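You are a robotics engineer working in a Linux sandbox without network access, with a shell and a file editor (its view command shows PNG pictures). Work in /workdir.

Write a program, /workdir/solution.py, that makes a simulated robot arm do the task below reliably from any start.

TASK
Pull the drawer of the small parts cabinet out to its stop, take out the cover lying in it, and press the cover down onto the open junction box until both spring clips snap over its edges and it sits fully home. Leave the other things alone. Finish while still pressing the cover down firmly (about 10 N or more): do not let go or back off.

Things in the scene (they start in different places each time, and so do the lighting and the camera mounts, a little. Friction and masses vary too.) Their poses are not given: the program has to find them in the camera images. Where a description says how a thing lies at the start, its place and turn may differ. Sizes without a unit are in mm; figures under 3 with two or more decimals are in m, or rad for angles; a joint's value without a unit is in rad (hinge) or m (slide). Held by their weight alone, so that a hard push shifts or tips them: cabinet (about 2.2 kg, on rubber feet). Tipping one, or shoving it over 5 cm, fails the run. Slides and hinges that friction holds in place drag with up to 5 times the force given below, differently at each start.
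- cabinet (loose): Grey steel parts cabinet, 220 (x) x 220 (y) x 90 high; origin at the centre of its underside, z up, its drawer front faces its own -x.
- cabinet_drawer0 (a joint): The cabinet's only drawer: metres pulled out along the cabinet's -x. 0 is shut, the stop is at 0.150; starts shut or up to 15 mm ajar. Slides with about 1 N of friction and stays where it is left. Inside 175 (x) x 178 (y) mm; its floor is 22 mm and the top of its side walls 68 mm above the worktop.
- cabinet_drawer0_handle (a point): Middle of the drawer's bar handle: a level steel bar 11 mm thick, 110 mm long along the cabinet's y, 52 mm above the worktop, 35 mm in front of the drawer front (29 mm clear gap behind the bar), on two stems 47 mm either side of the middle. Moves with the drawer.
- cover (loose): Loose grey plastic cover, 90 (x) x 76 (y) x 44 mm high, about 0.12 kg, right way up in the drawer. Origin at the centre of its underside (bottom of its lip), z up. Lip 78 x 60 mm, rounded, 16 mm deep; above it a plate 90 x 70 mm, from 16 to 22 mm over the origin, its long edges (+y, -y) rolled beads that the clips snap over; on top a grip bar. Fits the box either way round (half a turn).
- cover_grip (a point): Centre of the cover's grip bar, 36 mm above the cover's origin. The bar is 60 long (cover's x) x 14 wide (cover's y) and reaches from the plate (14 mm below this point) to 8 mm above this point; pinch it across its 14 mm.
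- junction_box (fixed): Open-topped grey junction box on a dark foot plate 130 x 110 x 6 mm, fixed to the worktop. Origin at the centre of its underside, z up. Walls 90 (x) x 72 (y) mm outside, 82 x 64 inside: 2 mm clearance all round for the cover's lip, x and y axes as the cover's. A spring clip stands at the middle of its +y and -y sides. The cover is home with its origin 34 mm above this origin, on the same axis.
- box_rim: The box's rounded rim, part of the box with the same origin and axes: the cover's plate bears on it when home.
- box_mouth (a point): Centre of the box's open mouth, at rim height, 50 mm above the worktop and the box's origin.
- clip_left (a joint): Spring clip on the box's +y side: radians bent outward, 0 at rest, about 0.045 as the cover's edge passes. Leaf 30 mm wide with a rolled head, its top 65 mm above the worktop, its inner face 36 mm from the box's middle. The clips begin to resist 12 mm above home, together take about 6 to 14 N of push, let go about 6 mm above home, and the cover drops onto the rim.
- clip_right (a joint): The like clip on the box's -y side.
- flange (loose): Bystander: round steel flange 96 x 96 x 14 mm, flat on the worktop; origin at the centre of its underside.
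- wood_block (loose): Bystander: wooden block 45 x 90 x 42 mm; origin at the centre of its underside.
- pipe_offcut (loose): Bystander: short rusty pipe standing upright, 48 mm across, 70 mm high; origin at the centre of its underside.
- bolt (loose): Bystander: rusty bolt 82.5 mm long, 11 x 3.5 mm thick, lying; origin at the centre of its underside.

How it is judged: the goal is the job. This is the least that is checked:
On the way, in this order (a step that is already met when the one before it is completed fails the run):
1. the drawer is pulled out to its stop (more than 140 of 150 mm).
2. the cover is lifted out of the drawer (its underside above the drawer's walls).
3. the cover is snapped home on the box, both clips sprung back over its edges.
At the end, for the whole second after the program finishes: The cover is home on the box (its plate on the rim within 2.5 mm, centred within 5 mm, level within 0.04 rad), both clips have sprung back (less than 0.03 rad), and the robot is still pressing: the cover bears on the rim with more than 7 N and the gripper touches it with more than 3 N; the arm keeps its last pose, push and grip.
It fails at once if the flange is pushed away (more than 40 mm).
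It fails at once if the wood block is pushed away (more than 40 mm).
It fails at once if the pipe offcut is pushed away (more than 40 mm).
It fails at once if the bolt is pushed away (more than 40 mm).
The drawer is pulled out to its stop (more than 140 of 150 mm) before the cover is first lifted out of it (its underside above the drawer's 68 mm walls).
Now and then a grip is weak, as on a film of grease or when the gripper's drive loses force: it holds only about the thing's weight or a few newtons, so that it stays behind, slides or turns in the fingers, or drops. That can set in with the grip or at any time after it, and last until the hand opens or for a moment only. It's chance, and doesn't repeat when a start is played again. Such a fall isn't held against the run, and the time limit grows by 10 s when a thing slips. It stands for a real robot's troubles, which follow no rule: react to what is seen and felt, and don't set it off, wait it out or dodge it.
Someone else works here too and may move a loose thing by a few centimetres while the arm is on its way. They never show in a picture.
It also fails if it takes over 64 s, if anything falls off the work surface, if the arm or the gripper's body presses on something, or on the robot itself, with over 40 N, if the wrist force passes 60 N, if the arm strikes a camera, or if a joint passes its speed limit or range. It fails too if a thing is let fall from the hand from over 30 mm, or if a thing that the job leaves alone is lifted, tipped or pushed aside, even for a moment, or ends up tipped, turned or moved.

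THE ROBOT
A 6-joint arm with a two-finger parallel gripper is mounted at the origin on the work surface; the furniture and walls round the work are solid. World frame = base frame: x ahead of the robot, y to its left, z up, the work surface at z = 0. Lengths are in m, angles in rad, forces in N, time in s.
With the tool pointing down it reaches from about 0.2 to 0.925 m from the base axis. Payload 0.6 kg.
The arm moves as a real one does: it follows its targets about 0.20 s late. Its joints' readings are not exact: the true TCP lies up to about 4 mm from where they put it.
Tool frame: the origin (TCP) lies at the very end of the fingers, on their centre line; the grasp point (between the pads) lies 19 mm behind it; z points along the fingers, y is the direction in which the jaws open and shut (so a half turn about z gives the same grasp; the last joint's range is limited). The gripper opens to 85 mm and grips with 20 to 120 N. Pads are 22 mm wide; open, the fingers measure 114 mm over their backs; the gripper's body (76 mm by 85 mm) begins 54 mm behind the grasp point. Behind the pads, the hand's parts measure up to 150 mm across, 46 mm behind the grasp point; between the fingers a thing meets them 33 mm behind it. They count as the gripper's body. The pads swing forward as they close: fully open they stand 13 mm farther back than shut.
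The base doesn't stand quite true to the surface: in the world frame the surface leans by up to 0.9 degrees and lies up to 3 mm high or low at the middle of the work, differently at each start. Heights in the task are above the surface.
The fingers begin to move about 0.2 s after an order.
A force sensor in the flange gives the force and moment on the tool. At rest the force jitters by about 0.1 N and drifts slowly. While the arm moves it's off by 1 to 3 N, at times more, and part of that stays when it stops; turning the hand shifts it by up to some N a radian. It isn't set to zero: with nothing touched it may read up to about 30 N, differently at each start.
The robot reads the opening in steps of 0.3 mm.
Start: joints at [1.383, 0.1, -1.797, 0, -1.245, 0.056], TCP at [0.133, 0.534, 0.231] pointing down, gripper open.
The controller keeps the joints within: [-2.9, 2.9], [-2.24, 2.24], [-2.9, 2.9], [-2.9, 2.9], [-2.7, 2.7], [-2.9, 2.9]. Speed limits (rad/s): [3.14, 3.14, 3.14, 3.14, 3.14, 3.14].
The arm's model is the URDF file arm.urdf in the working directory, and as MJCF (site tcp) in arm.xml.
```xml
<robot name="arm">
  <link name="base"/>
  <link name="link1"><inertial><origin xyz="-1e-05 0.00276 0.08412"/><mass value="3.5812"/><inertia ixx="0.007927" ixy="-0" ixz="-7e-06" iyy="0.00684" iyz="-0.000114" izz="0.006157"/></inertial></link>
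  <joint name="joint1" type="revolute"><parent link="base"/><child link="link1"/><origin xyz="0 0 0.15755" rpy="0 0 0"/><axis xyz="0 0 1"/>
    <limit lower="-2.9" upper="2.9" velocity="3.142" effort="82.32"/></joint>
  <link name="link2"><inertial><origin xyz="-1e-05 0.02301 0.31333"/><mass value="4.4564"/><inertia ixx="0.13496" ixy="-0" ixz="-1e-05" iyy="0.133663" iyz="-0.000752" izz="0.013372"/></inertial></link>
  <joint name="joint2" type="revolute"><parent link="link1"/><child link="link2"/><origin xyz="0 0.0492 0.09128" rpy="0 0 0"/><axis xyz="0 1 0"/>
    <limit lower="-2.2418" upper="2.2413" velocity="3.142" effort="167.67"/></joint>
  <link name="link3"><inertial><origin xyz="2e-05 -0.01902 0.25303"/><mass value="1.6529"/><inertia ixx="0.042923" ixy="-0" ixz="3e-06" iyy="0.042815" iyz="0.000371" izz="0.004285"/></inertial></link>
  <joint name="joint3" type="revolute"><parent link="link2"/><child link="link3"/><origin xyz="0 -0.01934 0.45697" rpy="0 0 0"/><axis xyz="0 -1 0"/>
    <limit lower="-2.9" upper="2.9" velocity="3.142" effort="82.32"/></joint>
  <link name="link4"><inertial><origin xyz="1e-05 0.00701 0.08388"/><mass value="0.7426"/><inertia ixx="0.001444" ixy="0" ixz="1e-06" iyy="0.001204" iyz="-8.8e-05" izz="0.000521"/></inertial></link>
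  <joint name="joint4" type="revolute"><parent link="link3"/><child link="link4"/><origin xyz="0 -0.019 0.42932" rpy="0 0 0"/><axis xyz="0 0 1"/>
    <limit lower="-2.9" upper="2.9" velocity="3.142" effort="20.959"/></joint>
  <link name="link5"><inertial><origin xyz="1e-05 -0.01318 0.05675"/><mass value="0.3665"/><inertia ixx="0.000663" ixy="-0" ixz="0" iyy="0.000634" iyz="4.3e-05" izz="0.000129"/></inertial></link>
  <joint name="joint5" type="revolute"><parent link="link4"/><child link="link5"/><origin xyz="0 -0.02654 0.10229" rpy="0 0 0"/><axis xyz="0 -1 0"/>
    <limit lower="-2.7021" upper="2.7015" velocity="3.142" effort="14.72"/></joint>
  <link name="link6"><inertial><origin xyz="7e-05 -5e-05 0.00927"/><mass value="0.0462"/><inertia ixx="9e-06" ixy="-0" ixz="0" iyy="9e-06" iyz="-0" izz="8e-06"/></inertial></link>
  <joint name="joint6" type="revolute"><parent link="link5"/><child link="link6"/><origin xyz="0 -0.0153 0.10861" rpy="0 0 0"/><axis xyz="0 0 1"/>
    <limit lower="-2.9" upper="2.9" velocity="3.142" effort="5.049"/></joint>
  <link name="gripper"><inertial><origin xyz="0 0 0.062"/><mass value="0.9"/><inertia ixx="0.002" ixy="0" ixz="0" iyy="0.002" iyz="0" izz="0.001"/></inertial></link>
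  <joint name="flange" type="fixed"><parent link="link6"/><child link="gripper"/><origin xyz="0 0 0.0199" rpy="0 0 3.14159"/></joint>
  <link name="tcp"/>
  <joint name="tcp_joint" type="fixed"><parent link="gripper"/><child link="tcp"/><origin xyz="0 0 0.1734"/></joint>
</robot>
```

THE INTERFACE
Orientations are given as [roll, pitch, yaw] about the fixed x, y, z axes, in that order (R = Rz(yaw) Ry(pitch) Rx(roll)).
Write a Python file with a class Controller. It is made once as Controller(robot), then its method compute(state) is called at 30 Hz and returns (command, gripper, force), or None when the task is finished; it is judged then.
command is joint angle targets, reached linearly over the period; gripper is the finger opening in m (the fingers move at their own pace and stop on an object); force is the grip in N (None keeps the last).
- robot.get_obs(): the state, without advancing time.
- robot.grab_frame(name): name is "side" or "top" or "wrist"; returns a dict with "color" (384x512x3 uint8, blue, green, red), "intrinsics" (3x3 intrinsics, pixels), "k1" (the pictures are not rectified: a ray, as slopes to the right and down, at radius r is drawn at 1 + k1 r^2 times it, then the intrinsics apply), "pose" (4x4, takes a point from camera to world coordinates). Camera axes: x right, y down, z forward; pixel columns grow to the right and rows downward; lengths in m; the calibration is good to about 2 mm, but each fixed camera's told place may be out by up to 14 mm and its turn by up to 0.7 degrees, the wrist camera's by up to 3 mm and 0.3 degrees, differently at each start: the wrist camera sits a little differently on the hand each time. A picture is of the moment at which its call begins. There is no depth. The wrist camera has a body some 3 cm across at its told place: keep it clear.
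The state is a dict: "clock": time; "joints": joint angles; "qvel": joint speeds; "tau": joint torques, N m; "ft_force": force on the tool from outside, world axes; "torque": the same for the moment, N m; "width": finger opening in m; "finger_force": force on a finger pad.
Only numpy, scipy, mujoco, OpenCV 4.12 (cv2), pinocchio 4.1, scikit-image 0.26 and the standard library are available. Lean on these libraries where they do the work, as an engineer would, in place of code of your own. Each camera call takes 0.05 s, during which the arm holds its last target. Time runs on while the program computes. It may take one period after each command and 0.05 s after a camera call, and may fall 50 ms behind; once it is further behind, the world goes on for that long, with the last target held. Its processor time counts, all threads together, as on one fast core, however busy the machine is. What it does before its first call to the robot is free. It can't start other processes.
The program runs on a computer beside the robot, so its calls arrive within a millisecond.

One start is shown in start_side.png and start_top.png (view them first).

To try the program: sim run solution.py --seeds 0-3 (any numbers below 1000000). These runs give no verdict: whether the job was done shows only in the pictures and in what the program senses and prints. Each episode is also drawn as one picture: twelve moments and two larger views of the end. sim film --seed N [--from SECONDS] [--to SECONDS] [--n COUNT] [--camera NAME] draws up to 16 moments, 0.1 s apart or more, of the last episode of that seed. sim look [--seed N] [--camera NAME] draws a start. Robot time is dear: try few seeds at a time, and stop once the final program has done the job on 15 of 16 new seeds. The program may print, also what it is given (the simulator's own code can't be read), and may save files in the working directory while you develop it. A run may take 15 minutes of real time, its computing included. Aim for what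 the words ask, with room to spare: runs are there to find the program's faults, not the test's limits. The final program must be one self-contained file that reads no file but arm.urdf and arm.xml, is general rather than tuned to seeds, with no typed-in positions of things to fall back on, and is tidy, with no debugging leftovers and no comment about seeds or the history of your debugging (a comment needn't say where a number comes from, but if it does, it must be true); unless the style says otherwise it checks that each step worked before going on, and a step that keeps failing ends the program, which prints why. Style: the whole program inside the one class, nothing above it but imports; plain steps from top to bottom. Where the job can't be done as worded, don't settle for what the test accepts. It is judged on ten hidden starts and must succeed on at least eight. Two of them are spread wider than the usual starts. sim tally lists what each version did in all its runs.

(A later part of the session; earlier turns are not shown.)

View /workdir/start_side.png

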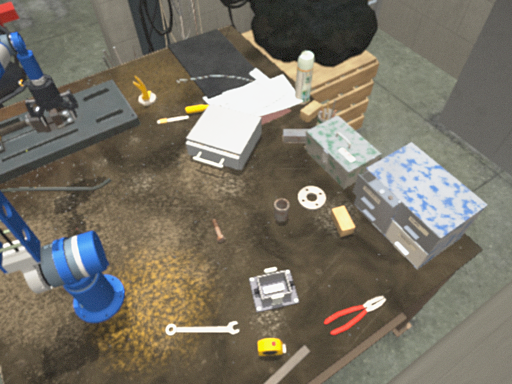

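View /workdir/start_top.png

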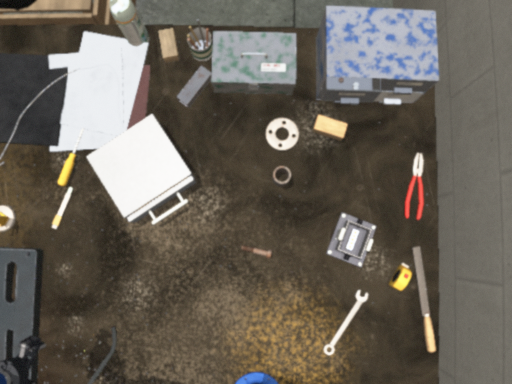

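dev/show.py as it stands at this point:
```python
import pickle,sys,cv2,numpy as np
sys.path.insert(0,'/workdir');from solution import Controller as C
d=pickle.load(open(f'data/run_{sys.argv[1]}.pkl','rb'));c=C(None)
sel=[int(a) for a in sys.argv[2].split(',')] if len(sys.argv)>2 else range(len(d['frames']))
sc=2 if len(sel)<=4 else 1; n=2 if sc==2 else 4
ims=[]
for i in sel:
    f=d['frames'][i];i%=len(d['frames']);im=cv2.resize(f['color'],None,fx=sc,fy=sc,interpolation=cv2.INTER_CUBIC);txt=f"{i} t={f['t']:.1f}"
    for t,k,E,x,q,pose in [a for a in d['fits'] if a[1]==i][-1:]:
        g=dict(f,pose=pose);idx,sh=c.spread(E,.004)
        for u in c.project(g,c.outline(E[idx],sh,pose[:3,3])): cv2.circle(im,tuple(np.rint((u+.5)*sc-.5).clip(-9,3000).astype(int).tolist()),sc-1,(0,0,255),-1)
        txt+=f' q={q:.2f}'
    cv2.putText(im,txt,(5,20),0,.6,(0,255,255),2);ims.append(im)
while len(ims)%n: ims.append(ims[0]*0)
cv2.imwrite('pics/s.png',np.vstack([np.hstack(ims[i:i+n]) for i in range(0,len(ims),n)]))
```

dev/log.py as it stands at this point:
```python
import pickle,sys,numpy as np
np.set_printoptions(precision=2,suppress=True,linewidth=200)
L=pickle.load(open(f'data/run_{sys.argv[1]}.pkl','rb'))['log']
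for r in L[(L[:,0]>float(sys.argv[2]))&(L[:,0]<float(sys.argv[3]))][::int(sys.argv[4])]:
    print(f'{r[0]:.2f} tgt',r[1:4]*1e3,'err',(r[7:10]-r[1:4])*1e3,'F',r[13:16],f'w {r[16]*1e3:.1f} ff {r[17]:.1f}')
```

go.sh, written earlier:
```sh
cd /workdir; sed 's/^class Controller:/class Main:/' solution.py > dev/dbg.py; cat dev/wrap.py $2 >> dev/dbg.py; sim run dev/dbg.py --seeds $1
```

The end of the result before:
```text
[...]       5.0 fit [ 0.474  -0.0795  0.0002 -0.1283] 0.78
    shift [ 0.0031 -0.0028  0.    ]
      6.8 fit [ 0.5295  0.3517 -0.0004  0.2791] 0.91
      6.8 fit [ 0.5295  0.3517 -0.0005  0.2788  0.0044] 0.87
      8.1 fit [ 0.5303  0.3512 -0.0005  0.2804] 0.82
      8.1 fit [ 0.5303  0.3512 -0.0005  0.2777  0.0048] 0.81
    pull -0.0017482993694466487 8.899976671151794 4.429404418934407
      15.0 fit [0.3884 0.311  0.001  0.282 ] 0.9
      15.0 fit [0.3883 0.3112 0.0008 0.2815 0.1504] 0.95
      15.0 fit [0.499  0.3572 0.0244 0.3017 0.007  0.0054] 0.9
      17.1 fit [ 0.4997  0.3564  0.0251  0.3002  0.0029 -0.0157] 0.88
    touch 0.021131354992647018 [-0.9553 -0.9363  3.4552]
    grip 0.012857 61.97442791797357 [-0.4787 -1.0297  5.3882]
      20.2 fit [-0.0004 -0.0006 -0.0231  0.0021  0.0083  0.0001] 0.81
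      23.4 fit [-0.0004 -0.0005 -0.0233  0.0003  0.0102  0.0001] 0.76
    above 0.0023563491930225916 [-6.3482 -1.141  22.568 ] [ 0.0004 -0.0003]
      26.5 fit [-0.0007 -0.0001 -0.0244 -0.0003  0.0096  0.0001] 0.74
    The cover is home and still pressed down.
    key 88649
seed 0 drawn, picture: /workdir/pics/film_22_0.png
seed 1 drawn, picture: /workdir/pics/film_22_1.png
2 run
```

```bash
cd /workdir; python3 dev/show.py 24086 -4,-3,-2,-1; python3 dev/log.py 88649 17.5 27 3
```

View /workdir/pics/s.png

View /workdir/pics/film_22_0.png

```text
17.53 tgt [497.23 356.75  95.21] err [-18.47  -5.16  24.19] F [-6.07 -1.95 -0.89] w 81.6 ff 0.0
17.63 tgt [499.57 357.49  91.89] err [-12.95  -3.15  17.22] F [0. 0. 0.] w 68.2 ff 0.0
17.73 tgt [499.57 357.45  89.38] err [-6.12 -1.49  9.17] F [ 0.97  0.55 -0.26] w 53.5 ff 0.0
17.83 tgt [499.58 357.37  84.24] err [-2.69 -0.81  8.56] F [0.55 0.66 0.31] w 38.3 ff 0.0
17.93 tgt [499.6  357.26  77.24] err [-0.96 -0.16 12.08] F [-0.1   0.61  0.26] w 34.1 ff 0.0
18.03 tgt [499.61 357.14  69.45] err [ 0.33  0.7  15.79] F [0.41 0.6  0.37] w 34.1 ff 0.0
18.13 tgt [499.63 357.02  62.06] err [ 0.44  0.75 16.69] F [0.61 0.29 0.35] w 34.1 ff 0.0
18.23 tgt [499.64 356.93  56.2 ] err [ 0.16  0.48 14.88] F [0.31 0.01 0.51] w 34.1 ff 0.0
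18.33 tgt [499.64 356.87  52.75] err [-0.04  0.23 11.04] F [0.53 0.11 0.15] w 34.1 ff 0.0
18.43 tgt [499.64 356.86  52.06] err [-0.13  0.03  5.92] F [ 0.09  0.02 -0.23] w 34.1 ff 0.0
18.53 tgt [499.64 356.86  52.06] err [-0.15 -0.07  2.36] F [0.27 0.15 0.48] w 34.1 ff 0.0
18.63 tgt [499.64 356.86  51.8 ] err [-0.05 -0.02  1.23] F [0. 0. 0.] w 34.1 ff 0.0
18.73 tgt [499.64 356.86  51.  ] err [0.09 0.08 1.61] F [ 0.04 -0.67  0.04] w 34.1 ff 0.0
18.83 tgt [499.64 356.86  50.2 ] err [0.15 0.13 1.92] F [-0.35 -0.22  0.24] w 34.1 ff 0.0
18.93 tgt [499.64 356.86  49.4 ] err [0.11 0.09 1.93] F [-0.18 -0.78  0.55] w 34.1 ff 0.0
19.03 tgt [499.64 356.86  48.6 ] err [0.05 0.05 1.86] F [-0.42 -0.87  0.27] w 34.1 ff 0.0
19.13 tgt [499.64 356.86  47.8 ] err [0.02 0.03 1.8 ] F [-0.21 -0.68  0.24] w 34.1 ff 0.0
19.23 tgt [499.64 356.86  47.  ] err [0.01 0.02 1.77] F [-0.02 -0.69  0.21] w 34.1 ff 0.0
19.33 tgt [499.64 356.86  46.2 ] err [0.   0.01 1.75] F [-0.05 -0.43  0.24] w 34.1 ff 0.0
19.43 tgt [499.64 356.86  45.4 ] err [-0.    0.01  1.75] F [-0.04 -0.37  0.05] w 34.1 ff 0.0
19.53 tgt [499.64 356.86  44.6 ] err [-0.    0.01  1.75] F [-0.01 -0.72  0.06] w 34.1 ff 0.1
19.63 tgt [499.64 356.86  47.2 ] err [ 0.01  0.06 -1.06] F [-1.47 -1.16  4.86] w 34.1 ff 2.5
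19.73 tgt [499.64 356.86  47.2 ] err [ 0.01  0.06 -1.06] F [-1.36 -1.09  4.95] w 34.1 ff 2.4
19.83 tgt [499.64 356.86  47.2 ] err [ 0.24  0.74 -0.44] F [-1.39  2.45  5.  ] w 25.7 ff 2.6
19.93 tgt [499.64 356.86  47.2 ] err [ 0.76 -0.07  0.16] F [-0.63 -0.96  7.55] w 12.9 ff 62.1
20.03 tgt [499.64 356.86  47.2 ] err [ 0.75 -0.08  0.19] F [-0.43 -1.11  5.77] w 12.9 ff 62.0
20.13 tgt [499.64 356.86  47.2 ] err [ 0.74 -0.07  0.19] F [-0.44 -1.24  5.67] w 12.9 ff 62.0
20.28 tgt [499.64 356.86  55.18] err [ 0.74 -0.07 -7.79] F [-0.51 -1.09  5.56] w 12.9 ff 62.0
20.38 tgt [499.64 356.86  76.09] err [  0.03  -0.51 -28.01] F [ 0.7  -0.06 -2.22] w 12.9 ff 60.3
20.48 tgt [499.64 356.86 101.93] err [ -1.84  -1.91 -46.47] F [-0.62 -0.46 -3.76] w 12.9 ff 60.3
20.58 tgt [499.64 356.86 122.83] err [ -1.18  -1.39 -48.88] F [-0.44 -1.08 -2.2 ] w 12.9 ff 60.3
20.68 tgt [499.64 356.86 130.82] err [ -0.13  -0.55 -34.18] F [-1.27 -0.47 -0.88] w 12.9 ff 60.3
20.78 tgt [499.5  354.   130.82] err [  0.69   2.84 -15.35] F [-0.01 -0.88 -0.54] w 12.9 ff 60.4
20.88 tgt [499.06 345.51 130.82] err [ 1.06 11.15 -5.6 ] F [-0.73 -0.21 -1.61] w 12.9 ff 60.4
20.98 tgt [498.34 331.61 130.82] err [ 1.29 21.8  -2.2 ] F [ 0.09  0.53 -1.4 ] w 12.9 ff 60.4
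21.08 tgt [497.36 312.65 130.82] err [ 1.44 32.42 -1.34] F [-0.48  0.49 -1.87] w 12.9 ff 60.3
21.18 tgt [496.14 289.15 130.82] err [ 1.78 42.42 -1.06] F [-0.5   0.84 -2.45] w 12.9 ff 60.3
21.28 tgt [494.72 261.73 130.82] err [ 2.54 51.66 -0.64] F [ 0.03  0.81 -2.15] w 12.9 ff 60.4
21.38 tgt [493.14 231.09 130.82] err [ 3.3  59.64 -0.24] F [-0.59  0.18 -1.56] w 12.9 ff 60.4
21.48 tgt [491.43 198.06 130.82] err [ 3.9  66.18 -0.04] F [-0.73  0.83 -2.41] w 12.9 ff 60.3
21.58 tgt [489.64 163.5  130.82] err [ 4.36 71.02  0.07] F [-1.07  0.29 -1.79] w 12.9 ff 60.3
21.68 tgt [487.83 128.32 130.82] err [ 4.67 74.    0.14] F [-0.21  0.77 -1.02] w 12.9 ff 60.3
21.78 tgt [486.02  93.45 130.82] err [ 4.83 75.04  0.18] F [-1.05  0.84 -1.7 ] w 12.9 ff 60.3
21.88 tgt [484.28  59.81 130.82] err [ 4.82 74.12  0.2 ] F [-2.02  0.14 -1.56] w 12.9 ff 60.3
21.98 tgt [482.65  28.29 130.82] err [ 4.64 71.25  0.19] F [-1.67  0.07 -1.38] w 12.9 ff 60.3
22.08 tgt [481.17  -0.29 130.82] err [ 4.28 66.5   0.16] F [-1.37  0.57 -1.66] w 12.9 ff 60.3
22.18 tgt [479.89 -25.18 130.82] err [ 3.77 59.99  0.13] F [-1.61  1.25 -1.6 ] w 12.9 ff 60.3
22.28 tgt [478.83 -45.71 130.82] err [ 3.11 51.86  0.09] F [-1.54  0.54 -0.86] w 12.9 ff 60.3
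22.38 tgt [478.02 -61.34 130.82] err [ 2.35 42.31  0.05] F [-1.82  0.52 -1.51] w 12.9 ff 60.3
22.48 tgt [477.48 -71.67 130.82] err [ 1.45 31.59  0.03] F [-2.    0.2  -1.11] w 12.9 ff 60.3
22.58 tgt [477.24 -76.42 130.82] err [ 0.1  20.01  0.02] F [-1.47  1.31 -1.02] w 12.9 ff 60.3
22.68 tgt [477.22 -76.74 127.38] err [-0.49  9.3   3.52] F [-1.72  0.45 -1.2 ] w 12.9 ff 60.3
22.78 tgt [477.22 -76.74 112.84] err [-0.23  3.63 17.56] F [-1.9   0.88 -0.47] w 12.9 ff 60.3
22.88 tgt [477.22 -76.74  98.3 ] err [ 1.23  1.42 27.33] F [-1.73  1.58 -0.13] w 12.9 ff 60.3
22.98 tgt [477.22 -76.74  94.87] err [ 1.11  0.82 19.11] F [-1.74  0.75 -0.72] w 12.9 ff 60.3
23.08 tgt [477.22 -76.74  94.87] err [-0.35  0.74  7.55] F [-1.67  2.04 -2.28] w 12.9 ff 60.3
23.18 tgt [477.22 -76.74  94.87] err [-0.72  0.62  2.24] F [-2.06  1.31 -1.78] w 12.9 ff 60.3
23.28 tgt [477.22 -76.74  94.87] err [-0.1   0.44  0.95] F [-2.06  1.38 -1.07] w 12.9 ff 60.3
23.38 tgt [477.22 -76.74  94.87] err [0.25 0.26 0.7 ] F [-1.9   1.05 -1.06] w 12.9 ff 60.3
23.53 tgt [477.34 -76.62  93.93] err [ 0.11 -0.03  1.37] F [-1.98  1.18 -1.35] w 12.9 ff 60.3
23.63 tgt [477.65 -76.3   91.38] err [-0.22 -0.39  3.62] F [-2.16  1.14 -1.25] w 12.9 ff 60.3
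23.73 tgt [477.68 -76.27  90.33] err [-0.09 -0.44  3.42] F [-0.51 -0.22 -0.15] w 12.9 ff 60.3
23.83 tgt [477.68 -76.27  86.61] err [-0.14 -0.43  5.42] F [ 0.13 -0.83  0.34] w 12.9 ff 60.3
23.93 tgt [477.68 -76.27  81.65] err [-0.01 -0.44  8.36] F [-0.13 -0.2   0.02] w 12.9 ff 60.3
24.03 tgt [477.68 -76.27  77.93] err [ 0.08 -0.45  8.68] F [-0.05 -0.24 -0.09] w 12.9 ff 60.3
24.13 tgt [477.68 -76.27  76.63] err [-0.1  -0.4   5.77] F [-0.91 -0.1   0.36] w 12.9 ff 60.3
24.23 tgt [477.68 -76.27  75.13] err [-0.29 -0.27  3.97] F [-0.56 -0.06  0.2 ] w 12.9 ff 60.3
24.33 tgt [477.68 -76.27  73.63] err [-0.16 -0.16  3.47] F [-0.44 -0.46  0.21] w 12.9 ff 60.3
24.43 tgt [477.68 -76.27  72.13] err [ 0.01 -0.08  3.42] F [-0.84 -0.18 -0.07] w 12.9 ff 60.3
24.53 tgt [477.68 -76.27  70.63] err [ 0.06 -0.03  3.4 ] F [-0.35 -0.04 -0.02] w 12.9 ff 60.3
24.63 tgt [477.68 -76.27  69.13] err [ 0.05 -0.    3.36] F [-0.07 -0.18 -0.01] w 12.9 ff 60.3
24.73 tgt [477.68 -76.32  67.92] err [ 0.4  -0.46  3.64] F [-1.66 -2.87  6.18] w 12.9 ff 61.3
24.83 tgt [477.64 -76.32  67.07] err [ 0.98 -0.49  3.9 ] F [-2.43 -0.62 10.19] w 12.9 ff 62.1
24.93 tgt [477.6  -76.32  66.27] err [ 1.54 -0.54  4.01] F [-2.02 -0.74 10.63] w 12.9 ff 62.2
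25.03 tgt [477.59 -76.32  65.47] err [ 1.94 -0.58  4.1 ] F [-1.49 -1.1  10.56] w 12.9 ff 62.2
25.13 tgt [477.59 -76.32  64.65] err [ 2.19 -0.6   4.13] F [-1.07 -0.78 10.12] w 12.9 ff 62.0
25.23 tgt [477.59 -76.32  63.77] err [ 2.29 -0.61  4.09] F [-0.76 -1.07  8.88] w 12.9 ff 61.8
25.33 tgt [477.59 -76.32  62.76] err [ 2.23 -0.6   4.02] F [ 0.12 -1.25  6.58] w 12.9 ff 61.4
25.43 tgt [477.59 -76.32  61.54] err [ 1.88 -0.55  3.81] F [ 0.95 -1.82  3.86] w 12.9 ff 60.8
25.53 tgt [477.59 -76.37  60.07] err [ 0.61 -0.23  3.  ] F [ 1.54 -2.62 -2.01] w 12.9 ff 59.9
25.63 tgt [477.59 -76.44  58.57] err [-1.18  0.12  1.98] F [ 0.09 -3.09 -3.15] w 12.9 ff 59.6
25.73 tgt [477.56 -76.51  57.29] err [-1.34  0.18  2.27] F [-2.58 -1.15  8.5 ] w 12.9 ff 61.0
25.83 tgt [477.4  -76.51  56.58] err [-0.53  0.11  2.95] F [-4.83 -0.77 14.18] w 12.9 ff 61.8
25.93 tgt [477.13 -76.51  56.26] err [0.3  0.05 3.26] F [-6.4  -0.46 19.03] w 12.9 ff 62.6
26.03 tgt [476.81 -76.51  56.18] err [0.95 0.02 3.31] F [-7.03 -1.12 21.64] w 12.9 ff 63.2
26.13 tgt [476.47 -76.51  56.13] err [ 1.53 -0.01  3.36] F [-7.47 -1.28 21.15] w 12.9 ff 63.3
26.23 tgt [476.12 -76.51  56.11] err [ 1.99 -0.02  3.38] F [-7.3  -1.28 22.26] w 12.9 ff 63.5
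26.33 tgt [475.75 -76.51  56.24] err [ 2.35 -0.02  3.24] F [-7.48 -0.94 24.63] w 12.9 ff 63.9
26.43 tgt [475.42 -76.51  56.36] err [ 2.69 -0.02  3.12] F [-6.72 -1.4  23.22] w 12.9 ff 63.8
```

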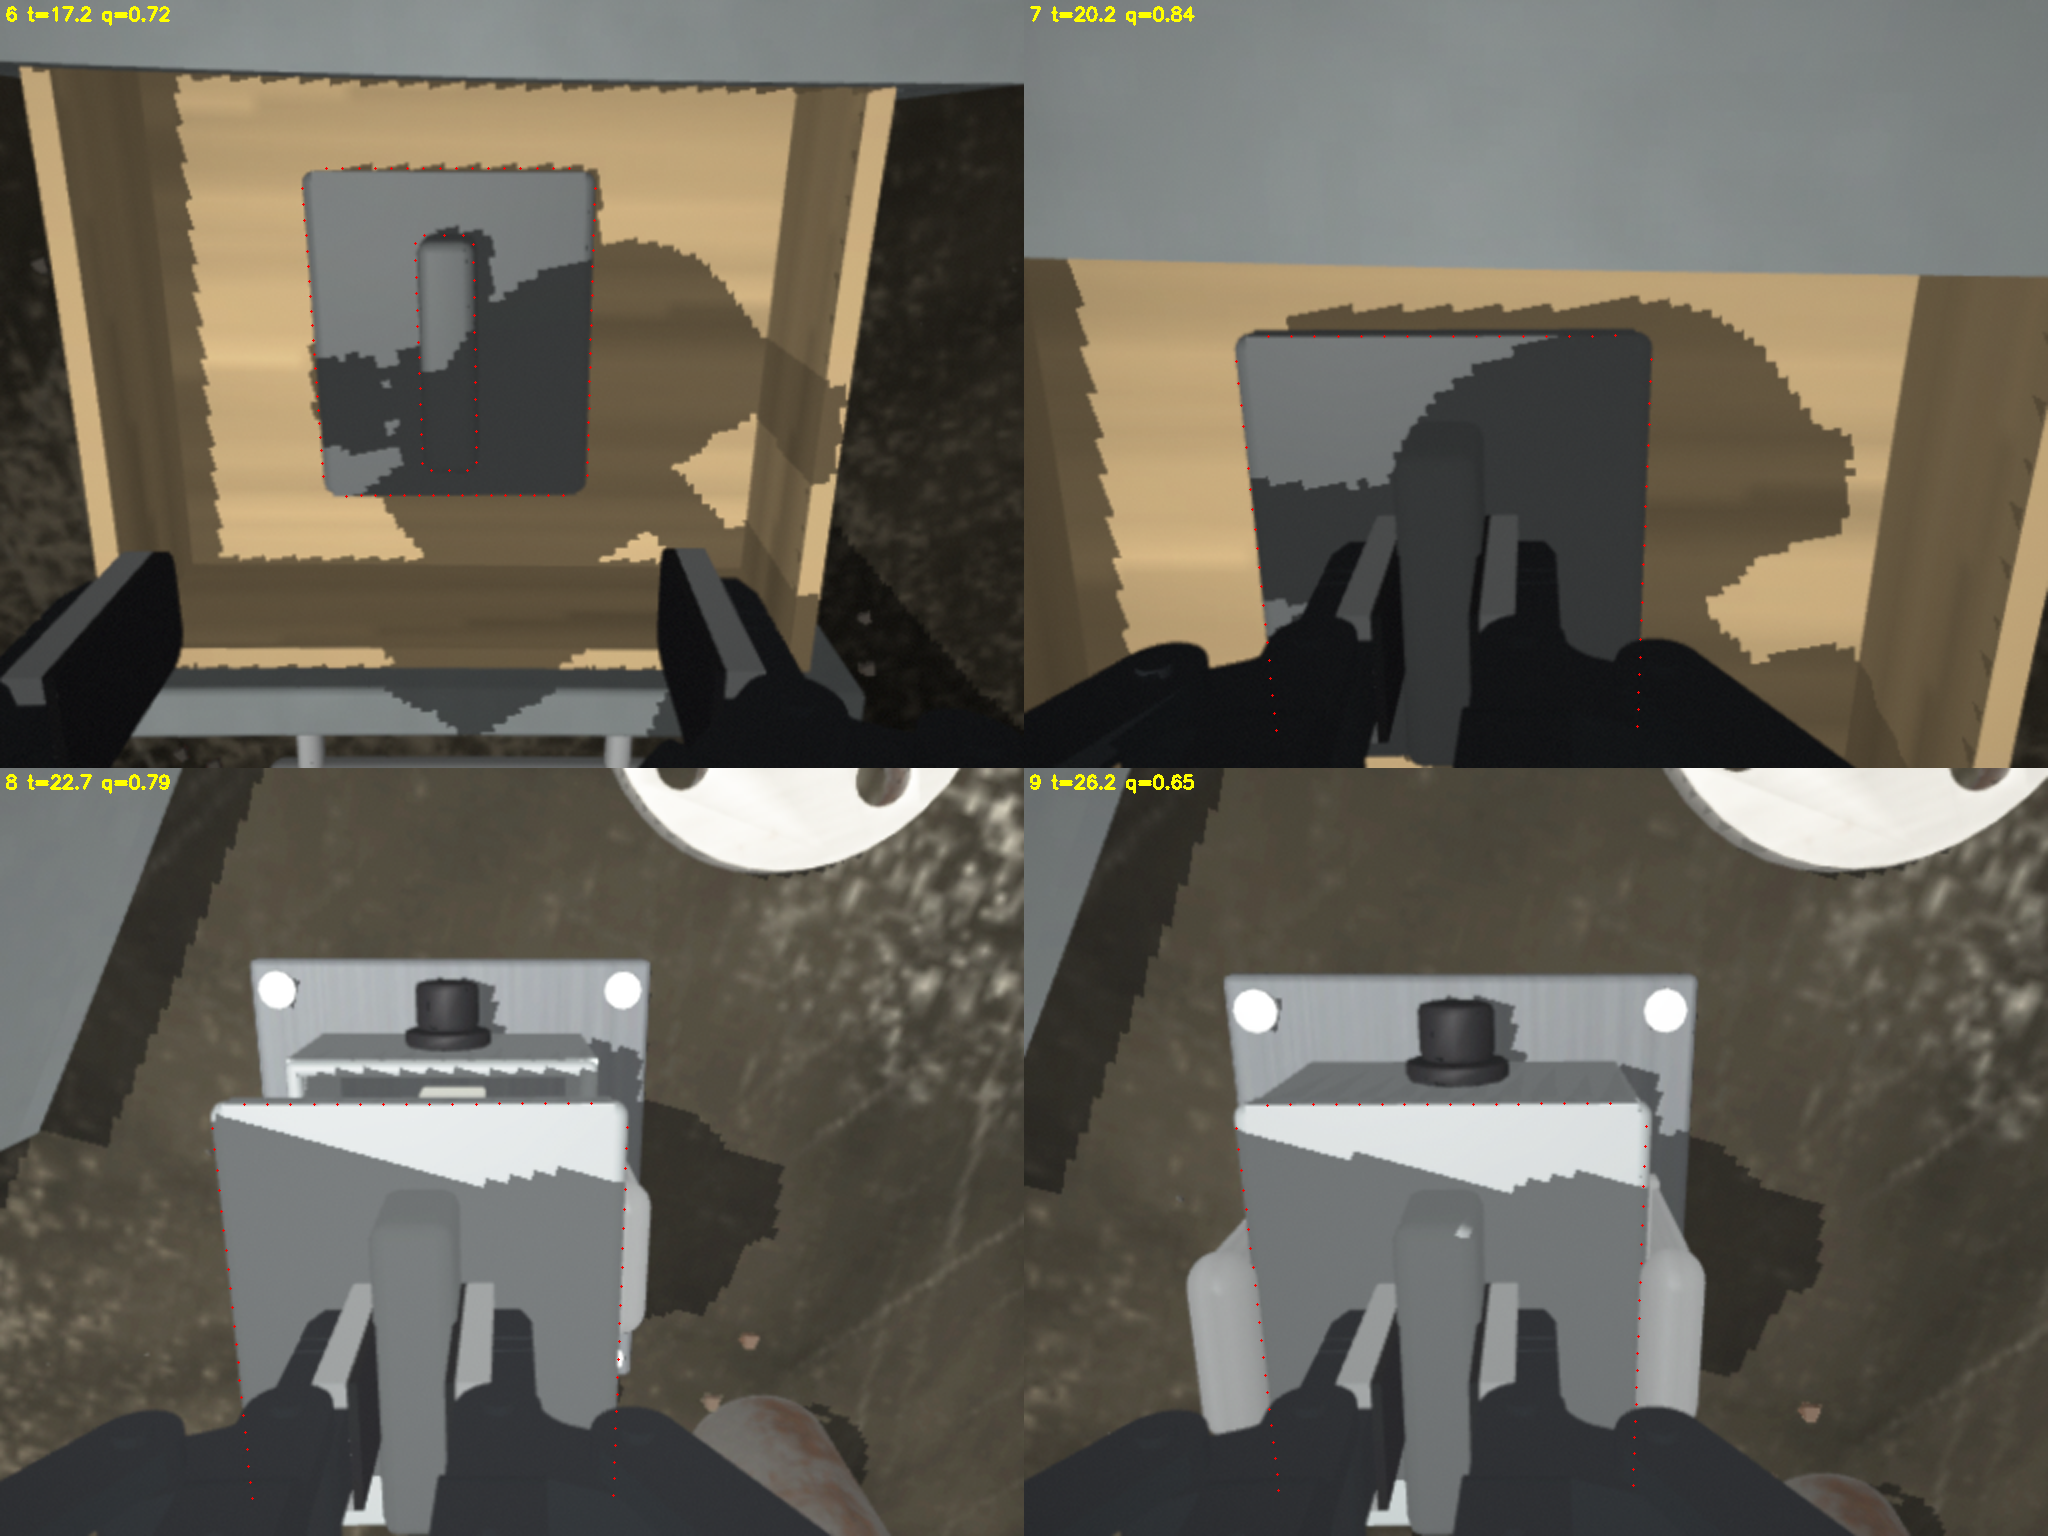

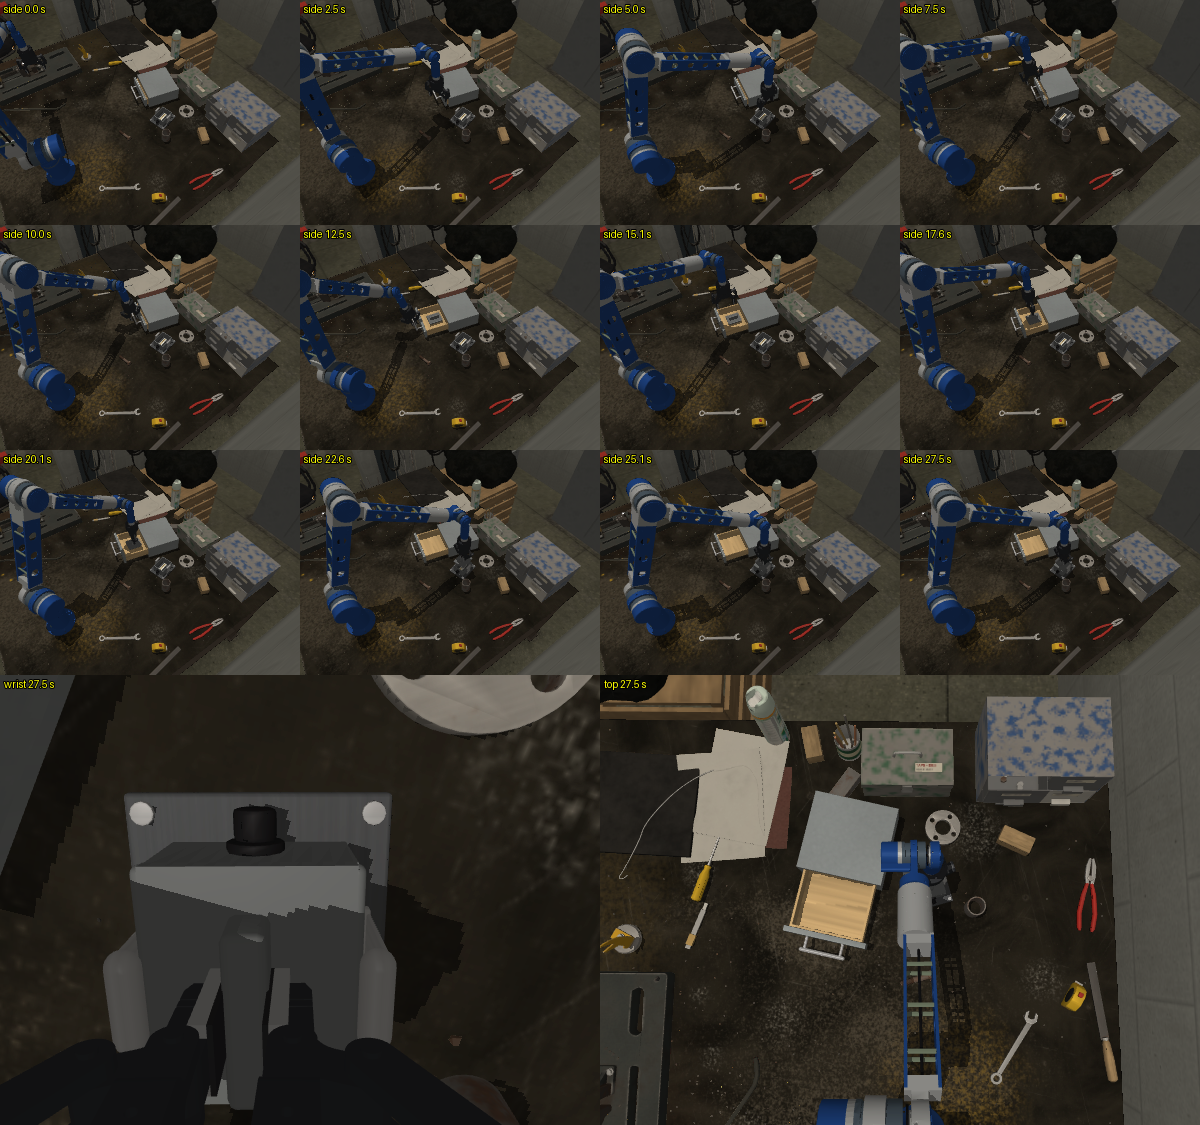

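```bash
cd /workdir; sh dev/go.sh 2-9 | grep -v drawn
```

```text
seed 2: ran (27.6 s, 1.77 s of it while the program computed)
  peaks (forces smoothed over 0.04 s; joint_speed as a share of its limit): {'wrist_N': 24.88, 'joint_speed': 0.55}
  printed:
      3.2 fit [ 0.4166 -0.1201 -0.0035 -0.0478] 0.78
      5.1 fit [ 0.4205 -0.124  -0.0044 -0.0486] 0.79
    shift [0.0039 0.0003 0.    ]
      6.9 fit [ 0.5872  0.2369 -0.0002 -0.5279] 0.77
      6.9 fit [ 0.5873  0.237   0.0009 -0.5312  0.0084] 0.84
      8.1 fit [ 0.5875  0.2362  0.0008 -0.5326] 0.85
      8.1 fit [ 0.5875  0.2363  0.0008 -0.5363  0.0086] 0.82
    pull -0.0012141841264954878 5.862970610548927 2.144922385144079
      14.9 fit [ 0.4653  0.3084  0.0011 -0.5242] 0.59
      14.9 fit [ 0.4657  0.3093  0.0011 -0.5337  0.1497] 0.75
      14.9 fit [ 0.5708  0.2322  0.0275 -0.6201 -0.002  -0.0278] 0.68
      17.3 fit [ 0.5709  0.2325  0.0245 -0.6199  0.0002  0.014 ] 0.81
    touch 0.02264016213078491 [-0.2786  0.4288  1.6521]
    grip 0.012857 60.47111928462982 [-1.2288 -0.0036  4.6299]
      20.1 fit [-0.      0.0001 -0.024  -0.0006  0.0066  0.    ] 0.83
      23.2 fit [ 0.0001  0.0001 -0.0241 -0.0026  0.0016  0.0001] 0.77
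    above 0.0009726123023310468 [-4.9556  0.6848 22.8443] [ 0.0017 -0.0007]
      26.2 fit [ 0.0066  0.0002 -0.0302  0.0047 -0.0062  0.0001] 0.38
    The cover is home and still pressed down.
    key 15246
seed 3: ran (29.82 s, 1.78 s of it while the program computed)
  peaks (forces smoothed over 0.04 s; joint_speed as a share of its limit): {'wrist_N': 23.56, 'joint_speed': 0.54}
  printed:
      3.7 fit [ 0.4759 -0.28   -0.0048 -0.0449] 0.63
      5.7 fit [ 0.4772 -0.2828 -0.0057 -0.0517] 0.63
    shift [ 0.002  -0.0006  0.    ]
      7.9 fit [ 0.463   0.2993 -0.0016  0.112 ] 0.97
      7.9 fit [ 0.463   0.2993  0.0002  0.1111 -0.0003] 0.91
      9.2 fit [0.4633 0.299  0.0002 0.1117] 0.81
      9.2 fit [ 0.4633  0.299   0.0002  0.1101 -0.0002] 0.82
    pull -0.0009927786325389376 6.816306844074982 2.975782652463817
      16.1 fit [ 0.3151  0.2833 -0.0024  0.1131] 0.84
      16.1 fit [ 0.3153  0.2826 -0.0022  0.1081  0.1484] 0.83
      16.1 fit [ 0.4297  0.2954  0.0207  0.2056 -0.0071  0.0094] 0.85
      18.2 fit [0.4311 0.2948 0.0216 0.2088 0.0103 0.0067] 0.73
    touch 0.02010084974458257 [-1.4627 -0.5461  4.0676]
    grip 0.012857 63.1294306977361 [-0.8338 -1.6145  6.1363]
      21.4 fit [ 0.0005 -0.0005 -0.0223 -0.0002 -0.0102  0.0001] 0.81
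      25.4 fit [ 0.0004 -0.0004 -0.0224 -0.0014 -0.0098  0.    ] 0.75
    above 0.001320366902563333 [-5.7158  2.0615 24.2872] [ 0.0007 -0.0009]
      28.5 fit [-0.0016  0.0005 -0.0251  0.0087 -0.0073 -0.0001] 0.61
    The cover is home and still pressed down.
    key 88215
seed 4: ran (28.3 s, 1.8 s of it while the program computed)
  peaks (forces smoothed over 0.04 s; joint_speed as a share of its limit): {'wrist_N': 22.94, 'joint_speed': 0.55}
  printed:
      3.5 fit [ 0.585  -0.1868 -0.0001 -0.0456] 0.87
      5.5 fit [ 0.5855 -0.1892 -0.0004 -0.0479] 0.71
    shift [ 0.0015 -0.0009  0.    ]
      7.2 fit [ 0.5982  0.2014 -0.0009 -0.047 ] 0.94
      7.2 fit [ 0.5981  0.2015  0.0001 -0.0447  0.0084] 0.92
      8.5 fit [ 0.5994  0.2009  0.0001 -0.0452] 0.84
      8.5 fit [ 0.5994  0.2009  0.     -0.0443  0.0086] 0.82
    pull -0.001324656261913082 6.4488116611431066 2.534764760051181
      15.3 fit [ 0.457   0.2079  0.0008 -0.0486] 0.66
      15.3 fit [ 0.4569  0.2081  0.0007 -0.0437  0.1495] 0.84
      15.3 fit [0.5795 0.215  0.0237 0.1042 0.0074 0.0107] 0.99
      17.4 fit [ 0.5798  0.214   0.0239  0.104   0.0041 -0.0031] 0.93
    touch 0.02412982645197474 [-0.8473  0.0087  4.3631]
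    grip 0.012857 61.64821796613978 [-0.2209  0.8094  5.5869]
      20.1 fit [ 0.0002 -0.0008 -0.026   0.0021  0.0057  0.0001] 0.83
      23.2 fit [ 0.006  -0.0007 -0.0263  0.0017  0.004   0.0001] 0.69
    above 0.0017601966421137427 [-3.2637  2.5238 23.2437] [ 0.005  -0.0009]
      26.9 fit [ 0.0002 -0.0005 -0.0281  0.0044 -0.0092 -0.0002] 0.79
    The cover is home and still pressed down.
    key 77216
seed 5: ran (28.87 s, 1.77 s of it while the program computed)
  peaks (forces smoothed over 0.04 s; joint_speed as a share of its limit): {'wrist_N': 24.39, 'joint_speed': 0.55}
  printed:
      3.6 fit [ 0.5188 -0.239  -0.0066 -0.046 ] 0.74
      5.6 fit [ 0.5188 -0.238  -0.0081 -0.0451] 0.66
    shift [-0.0005  0.0005  0.    ]
      7.5 fit [ 0.533   0.2295 -0.0009  0.1659] 0.82
      7.5 fit [ 0.5329  0.2295 -0.      0.1633 -0.    ] 0.82
      8.7 fit [ 0.534   0.2291 -0.0001  0.1672] 0.7
      8.7 fit [ 0.5338  0.2292 -0.0001  0.16    0.0003] 0.72
    pull -0.0018752625820572244 7.964929330437815 4.193441006199142
      15.7 fit [ 0.3848  0.2052 -0.0006  0.1716] 0.64
      15.7 fit [ 0.3846  0.2053 -0.0007  0.161   0.15  ] 0.8
      15.7 fit [ 0.4976  0.221   0.0234 -0.016   0.0017  0.0153] 0.86
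      18.1 fit [ 0.4979  0.221   0.0235 -0.0162 -0.0092  0.0198] 0.86
    touch 0.02357874615472783 [-1.4431 -0.2528  4.2704]
    grip 0.012857 60.46696901321411 [-1.3158 -1.0936  6.0241]
      20.8 fit [ 0.0002  0.0001 -0.025  -0.0003 -0.0013  0.0002] 0.82
      24.2 fit [ 0.0002  0.0002 -0.0259  0.0004 -0.0015  0.    ] 0.76
    above 0.0008789882718640563 [-5.4963  2.7453 24.3703] [ 0.0009 -0.0008]
      27.5 fit [ 0.0001  0.0007 -0.0272  0.0024 -0.0095  0.    ] 0.74
    The cover is home and still pressed down.
    key 30824
seed 6: ran (30.97 s, 1.73 s of it while the program computed)
  peaks (forces smoothed over 0.04 s; joint_speed as a share of its limit): {'wrist_N': 23.7, 'joint_speed': 0.54}
  printed:
      3.9 fit [ 0.596  -0.3333  0.0033 -0.3861] 0.77
      5.8 fit [ 0.5972 -0.3356  0.0027 -0.381 ] 0.78
    shift [0.0019 0.0001 0.    ]
      8.2 fit [0.5103 0.3037 0.0041 0.0333] 0.9
      8.2 fit [0.5103 0.3037 0.0053 0.0358 0.0145] 0.89
      9.5 fit [0.5109 0.3031 0.0052 0.0355] 0.86
      9.5 fit [0.5109 0.3032 0.0052 0.0331 0.0145] 0.84
    pull -0.001669670575417448 8.881665272126535 4.7106498422407554
      16.2 fit [0.3741 0.2985 0.0063 0.0394] 0.96
      16.2 fit [0.3741 0.2987 0.0062 0.0384 0.1501] 0.98
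      16.2 fit [ 0.5058  0.312   0.0334  0.1124 -0.0091  0.0253] 0.86
      18.4 fit [0.5073 0.3105 0.0299 0.1093 0.0058 0.0097] 0.88
    touch 0.01953818693710445 [-1.0918 -0.6474  3.2442]
    grip 0.012857 61.28691544145113 [-0.2854 -0.9997  5.6677]
      21.6 fit [ 0.001  -0.0006 -0.0214  0.0026  0.0075  0.0001] 0.83
      25.9 fit [-0.0002 -0.0005 -0.0217  0.0007  0.0072  0.0002] 0.78
    above 0.0010382602239320596 [-3.6244  1.753  21.8503] [ 0.0011 -0.0009]
      29.6 fit [-0.     -0.0005 -0.0227  0.0001 -0.0083 -0.0001] 0.69
    The cover is home and still pressed down.
    key 18732
seed 7: ran (30.62 s, 1.78 s of it while the program computed)
  peaks (forces smoothed over 0.04 s; joint_speed as a share of its limit): {'wrist_N': 23.57, 'joint_speed': 0.54}
  printed:
      3.8 fit [ 0.5917 -0.2914 -0.0023 -0.1858] 0.72
      5.8 fit [ 0.5922 -0.2948 -0.0044 -0.1854] 0.66
    shift [ 0.0022 -0.0011  0.    ]
      8.2 fit [ 0.5307  0.3308  0.0029 -0.4692] 0.81
      8.2 fit [ 0.5307  0.3309  0.0046 -0.4736  0.0039] 0.83
      9.4 fit [ 0.5312  0.3303  0.0046 -0.4736] 0.74
      9.4 fit [ 0.5312  0.3305  0.0046 -0.4781  0.0042] 0.75
    pull -0.0015537419145049969 6.345811575312547 2.8072077470131727
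      16.3 fit [ 0.4008  0.3975  0.0043 -0.4644] 0.93
      16.3 fit [ 0.4007  0.3978  0.0043 -0.4749  0.1503] 0.96
      16.3 fit [ 0.506   0.3224  0.0276 -0.3508  0.0009 -0.0037] 0.8
      18.4 fit [ 0.5067  0.3219  0.0287 -0.3499  0.013   0.0092] 0.81
    touch 0.021345337018747502 [-0.5008  0.2532  2.9961]
    grip 0.012857 60.4022616147995 [-1.3845 -1.2249  5.6023]
      21.4 fit [-0.0004  0.0002 -0.0231  0.0041  0.0005  0.0001] 0.87
      25.6 fit [-0.0006  0.0004 -0.0236  0.0051  0.0078 -0.    ] 0.77
    above 0.0009968829320923939 [-3.3436  2.0035 21.7025] [ 0.0014 -0.0011]
      29.3 fit [-0.0006  0.0006 -0.0238  0.0054  0.0048  0.    ] 0.64
    The cover is home and still pressed down.
    key 16698
seed 8: ran (28.63 s, 1.73 s of it while the program computed)
  peaks (forces smoothed over 0.04 s; joint_speed as a share of its limit): {'wrist_N': 23.65, 'joint_speed': 0.54}
  printed:
      3.5 fit [ 0.5156 -0.2021 -0.001  -0.2498] 0.77
      5.4 fit [ 0.5163 -0.2062 -0.0004 -0.2488] 0.8
    shift [ 0.0028 -0.0011  0.    ]
      7.3 fit [ 0.5499  0.2581 -0.     -0.0099] 0.95
      7.3 fit [ 0.5499  0.2581  0.0011 -0.0102  0.012 ] 0.92
      8.6 fit [ 0.55    0.2577  0.0011 -0.0104] 0.79
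      8.6 fit [ 0.55    0.2577  0.001  -0.0114  0.012 ] 0.81
    pull -0.0009679963230465605 6.849493425547829 2.2022906910555595
      15.4 fit [ 0.4131  0.2595  0.0014 -0.0104] 0.66
      15.4 fit [ 0.413   0.2596  0.0013 -0.01    0.1488] 0.82
      15.4 fit [ 0.5389  0.2561  0.024  -0.1673  0.0062  0.0106] 0.99
      17.7 fit [ 0.5395  0.2557  0.0235 -0.1683 -0.0054  0.0266] 0.9
    touch 0.02160059573680961 [-1.3132  0.0449  2.8624]
    grip 0.012857 62.15814614632109 [-0.7255 -0.9074  5.338 ]
      20.7 fit [ 0.      0.     -0.0231 -0.003   0.002  -0.    ] 0.84
      24.1 fit [-0.0001  0.0001 -0.0233 -0.0032  0.004  -0.    ] 0.82
    above 0.0023527724536697436 [-5.6817  2.2173 24.0539] [ 0.0011 -0.0006]
      27.3 fit [-0.0001  0.0005 -0.0243 -0.0056 -0.0029  0.0001] 0.59
    The cover is home and still pressed down.
    key 86372
seed 9: ran (29.57 s, 1.77 s of it while the program computed)
  peaks (forces smoothed over 0.04 s; joint_speed as a share of its limit): {'wrist_N': 24.38, 'joint_speed': 0.55}
  printed:
      3.8 fit [ 0.6215 -0.2685 -0.0003 -0.3876] 0.73
      5.8 fit [ 0.6235 -0.2699 -0.     -0.39  ] 0.82
    shift [0.0014 0.0009 0.    ]
      7.7 fit [ 0.5306  0.1711 -0.0003 -0.3264] 0.96
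      7.7 fit [ 0.5306  0.1711  0.0001 -0.3245  0.0101] 0.92
      8.9 fit [ 0.5309  0.1702  0.     -0.323 ] 0.77
      8.9 fit [ 0.5309  0.1703 -0.     -0.3237  0.0099] 0.76
    pull -0.00231899894327095 9.18520002539237 4.898176566618753
      15.8 fit [ 0.398   0.2158  0.0007 -0.3254] 0.96
      15.8 fit [ 0.398   0.2158  0.0006 -0.3238  0.1493] 0.98
      15.8 fit [ 0.5299  0.1868  0.0236 -0.514   0.0088 -0.0054] 0.77
      18.2 fit [ 0.5304  0.1855  0.0244 -0.5146 -0.0058 -0.0137] 0.79
    touch 0.02000935149137311 [-0.4579 -0.6648  3.22  ]
    grip 0.012857 62.43975442557712 [ 1.066  -0.2621  4.4298]
      21.4 fit [ 0.0008 -0.0003 -0.0228 -0.0006 -0.0032  0.0001] 0.9
      24.8 fit [-0.0005 -0.0002 -0.0231 -0.0005  0.0025  0.    ] 0.77
    above 0.002260749739828913 [-4.7043  2.7857 23.2623] [ 0.0017 -0.001 ]
      28.2 fit [-0.0008  0.0001 -0.0245 -0.0021 -0.003  -0.0001] 0.65
    The cover is home and still pressed down.
    key 93873
8 run
```

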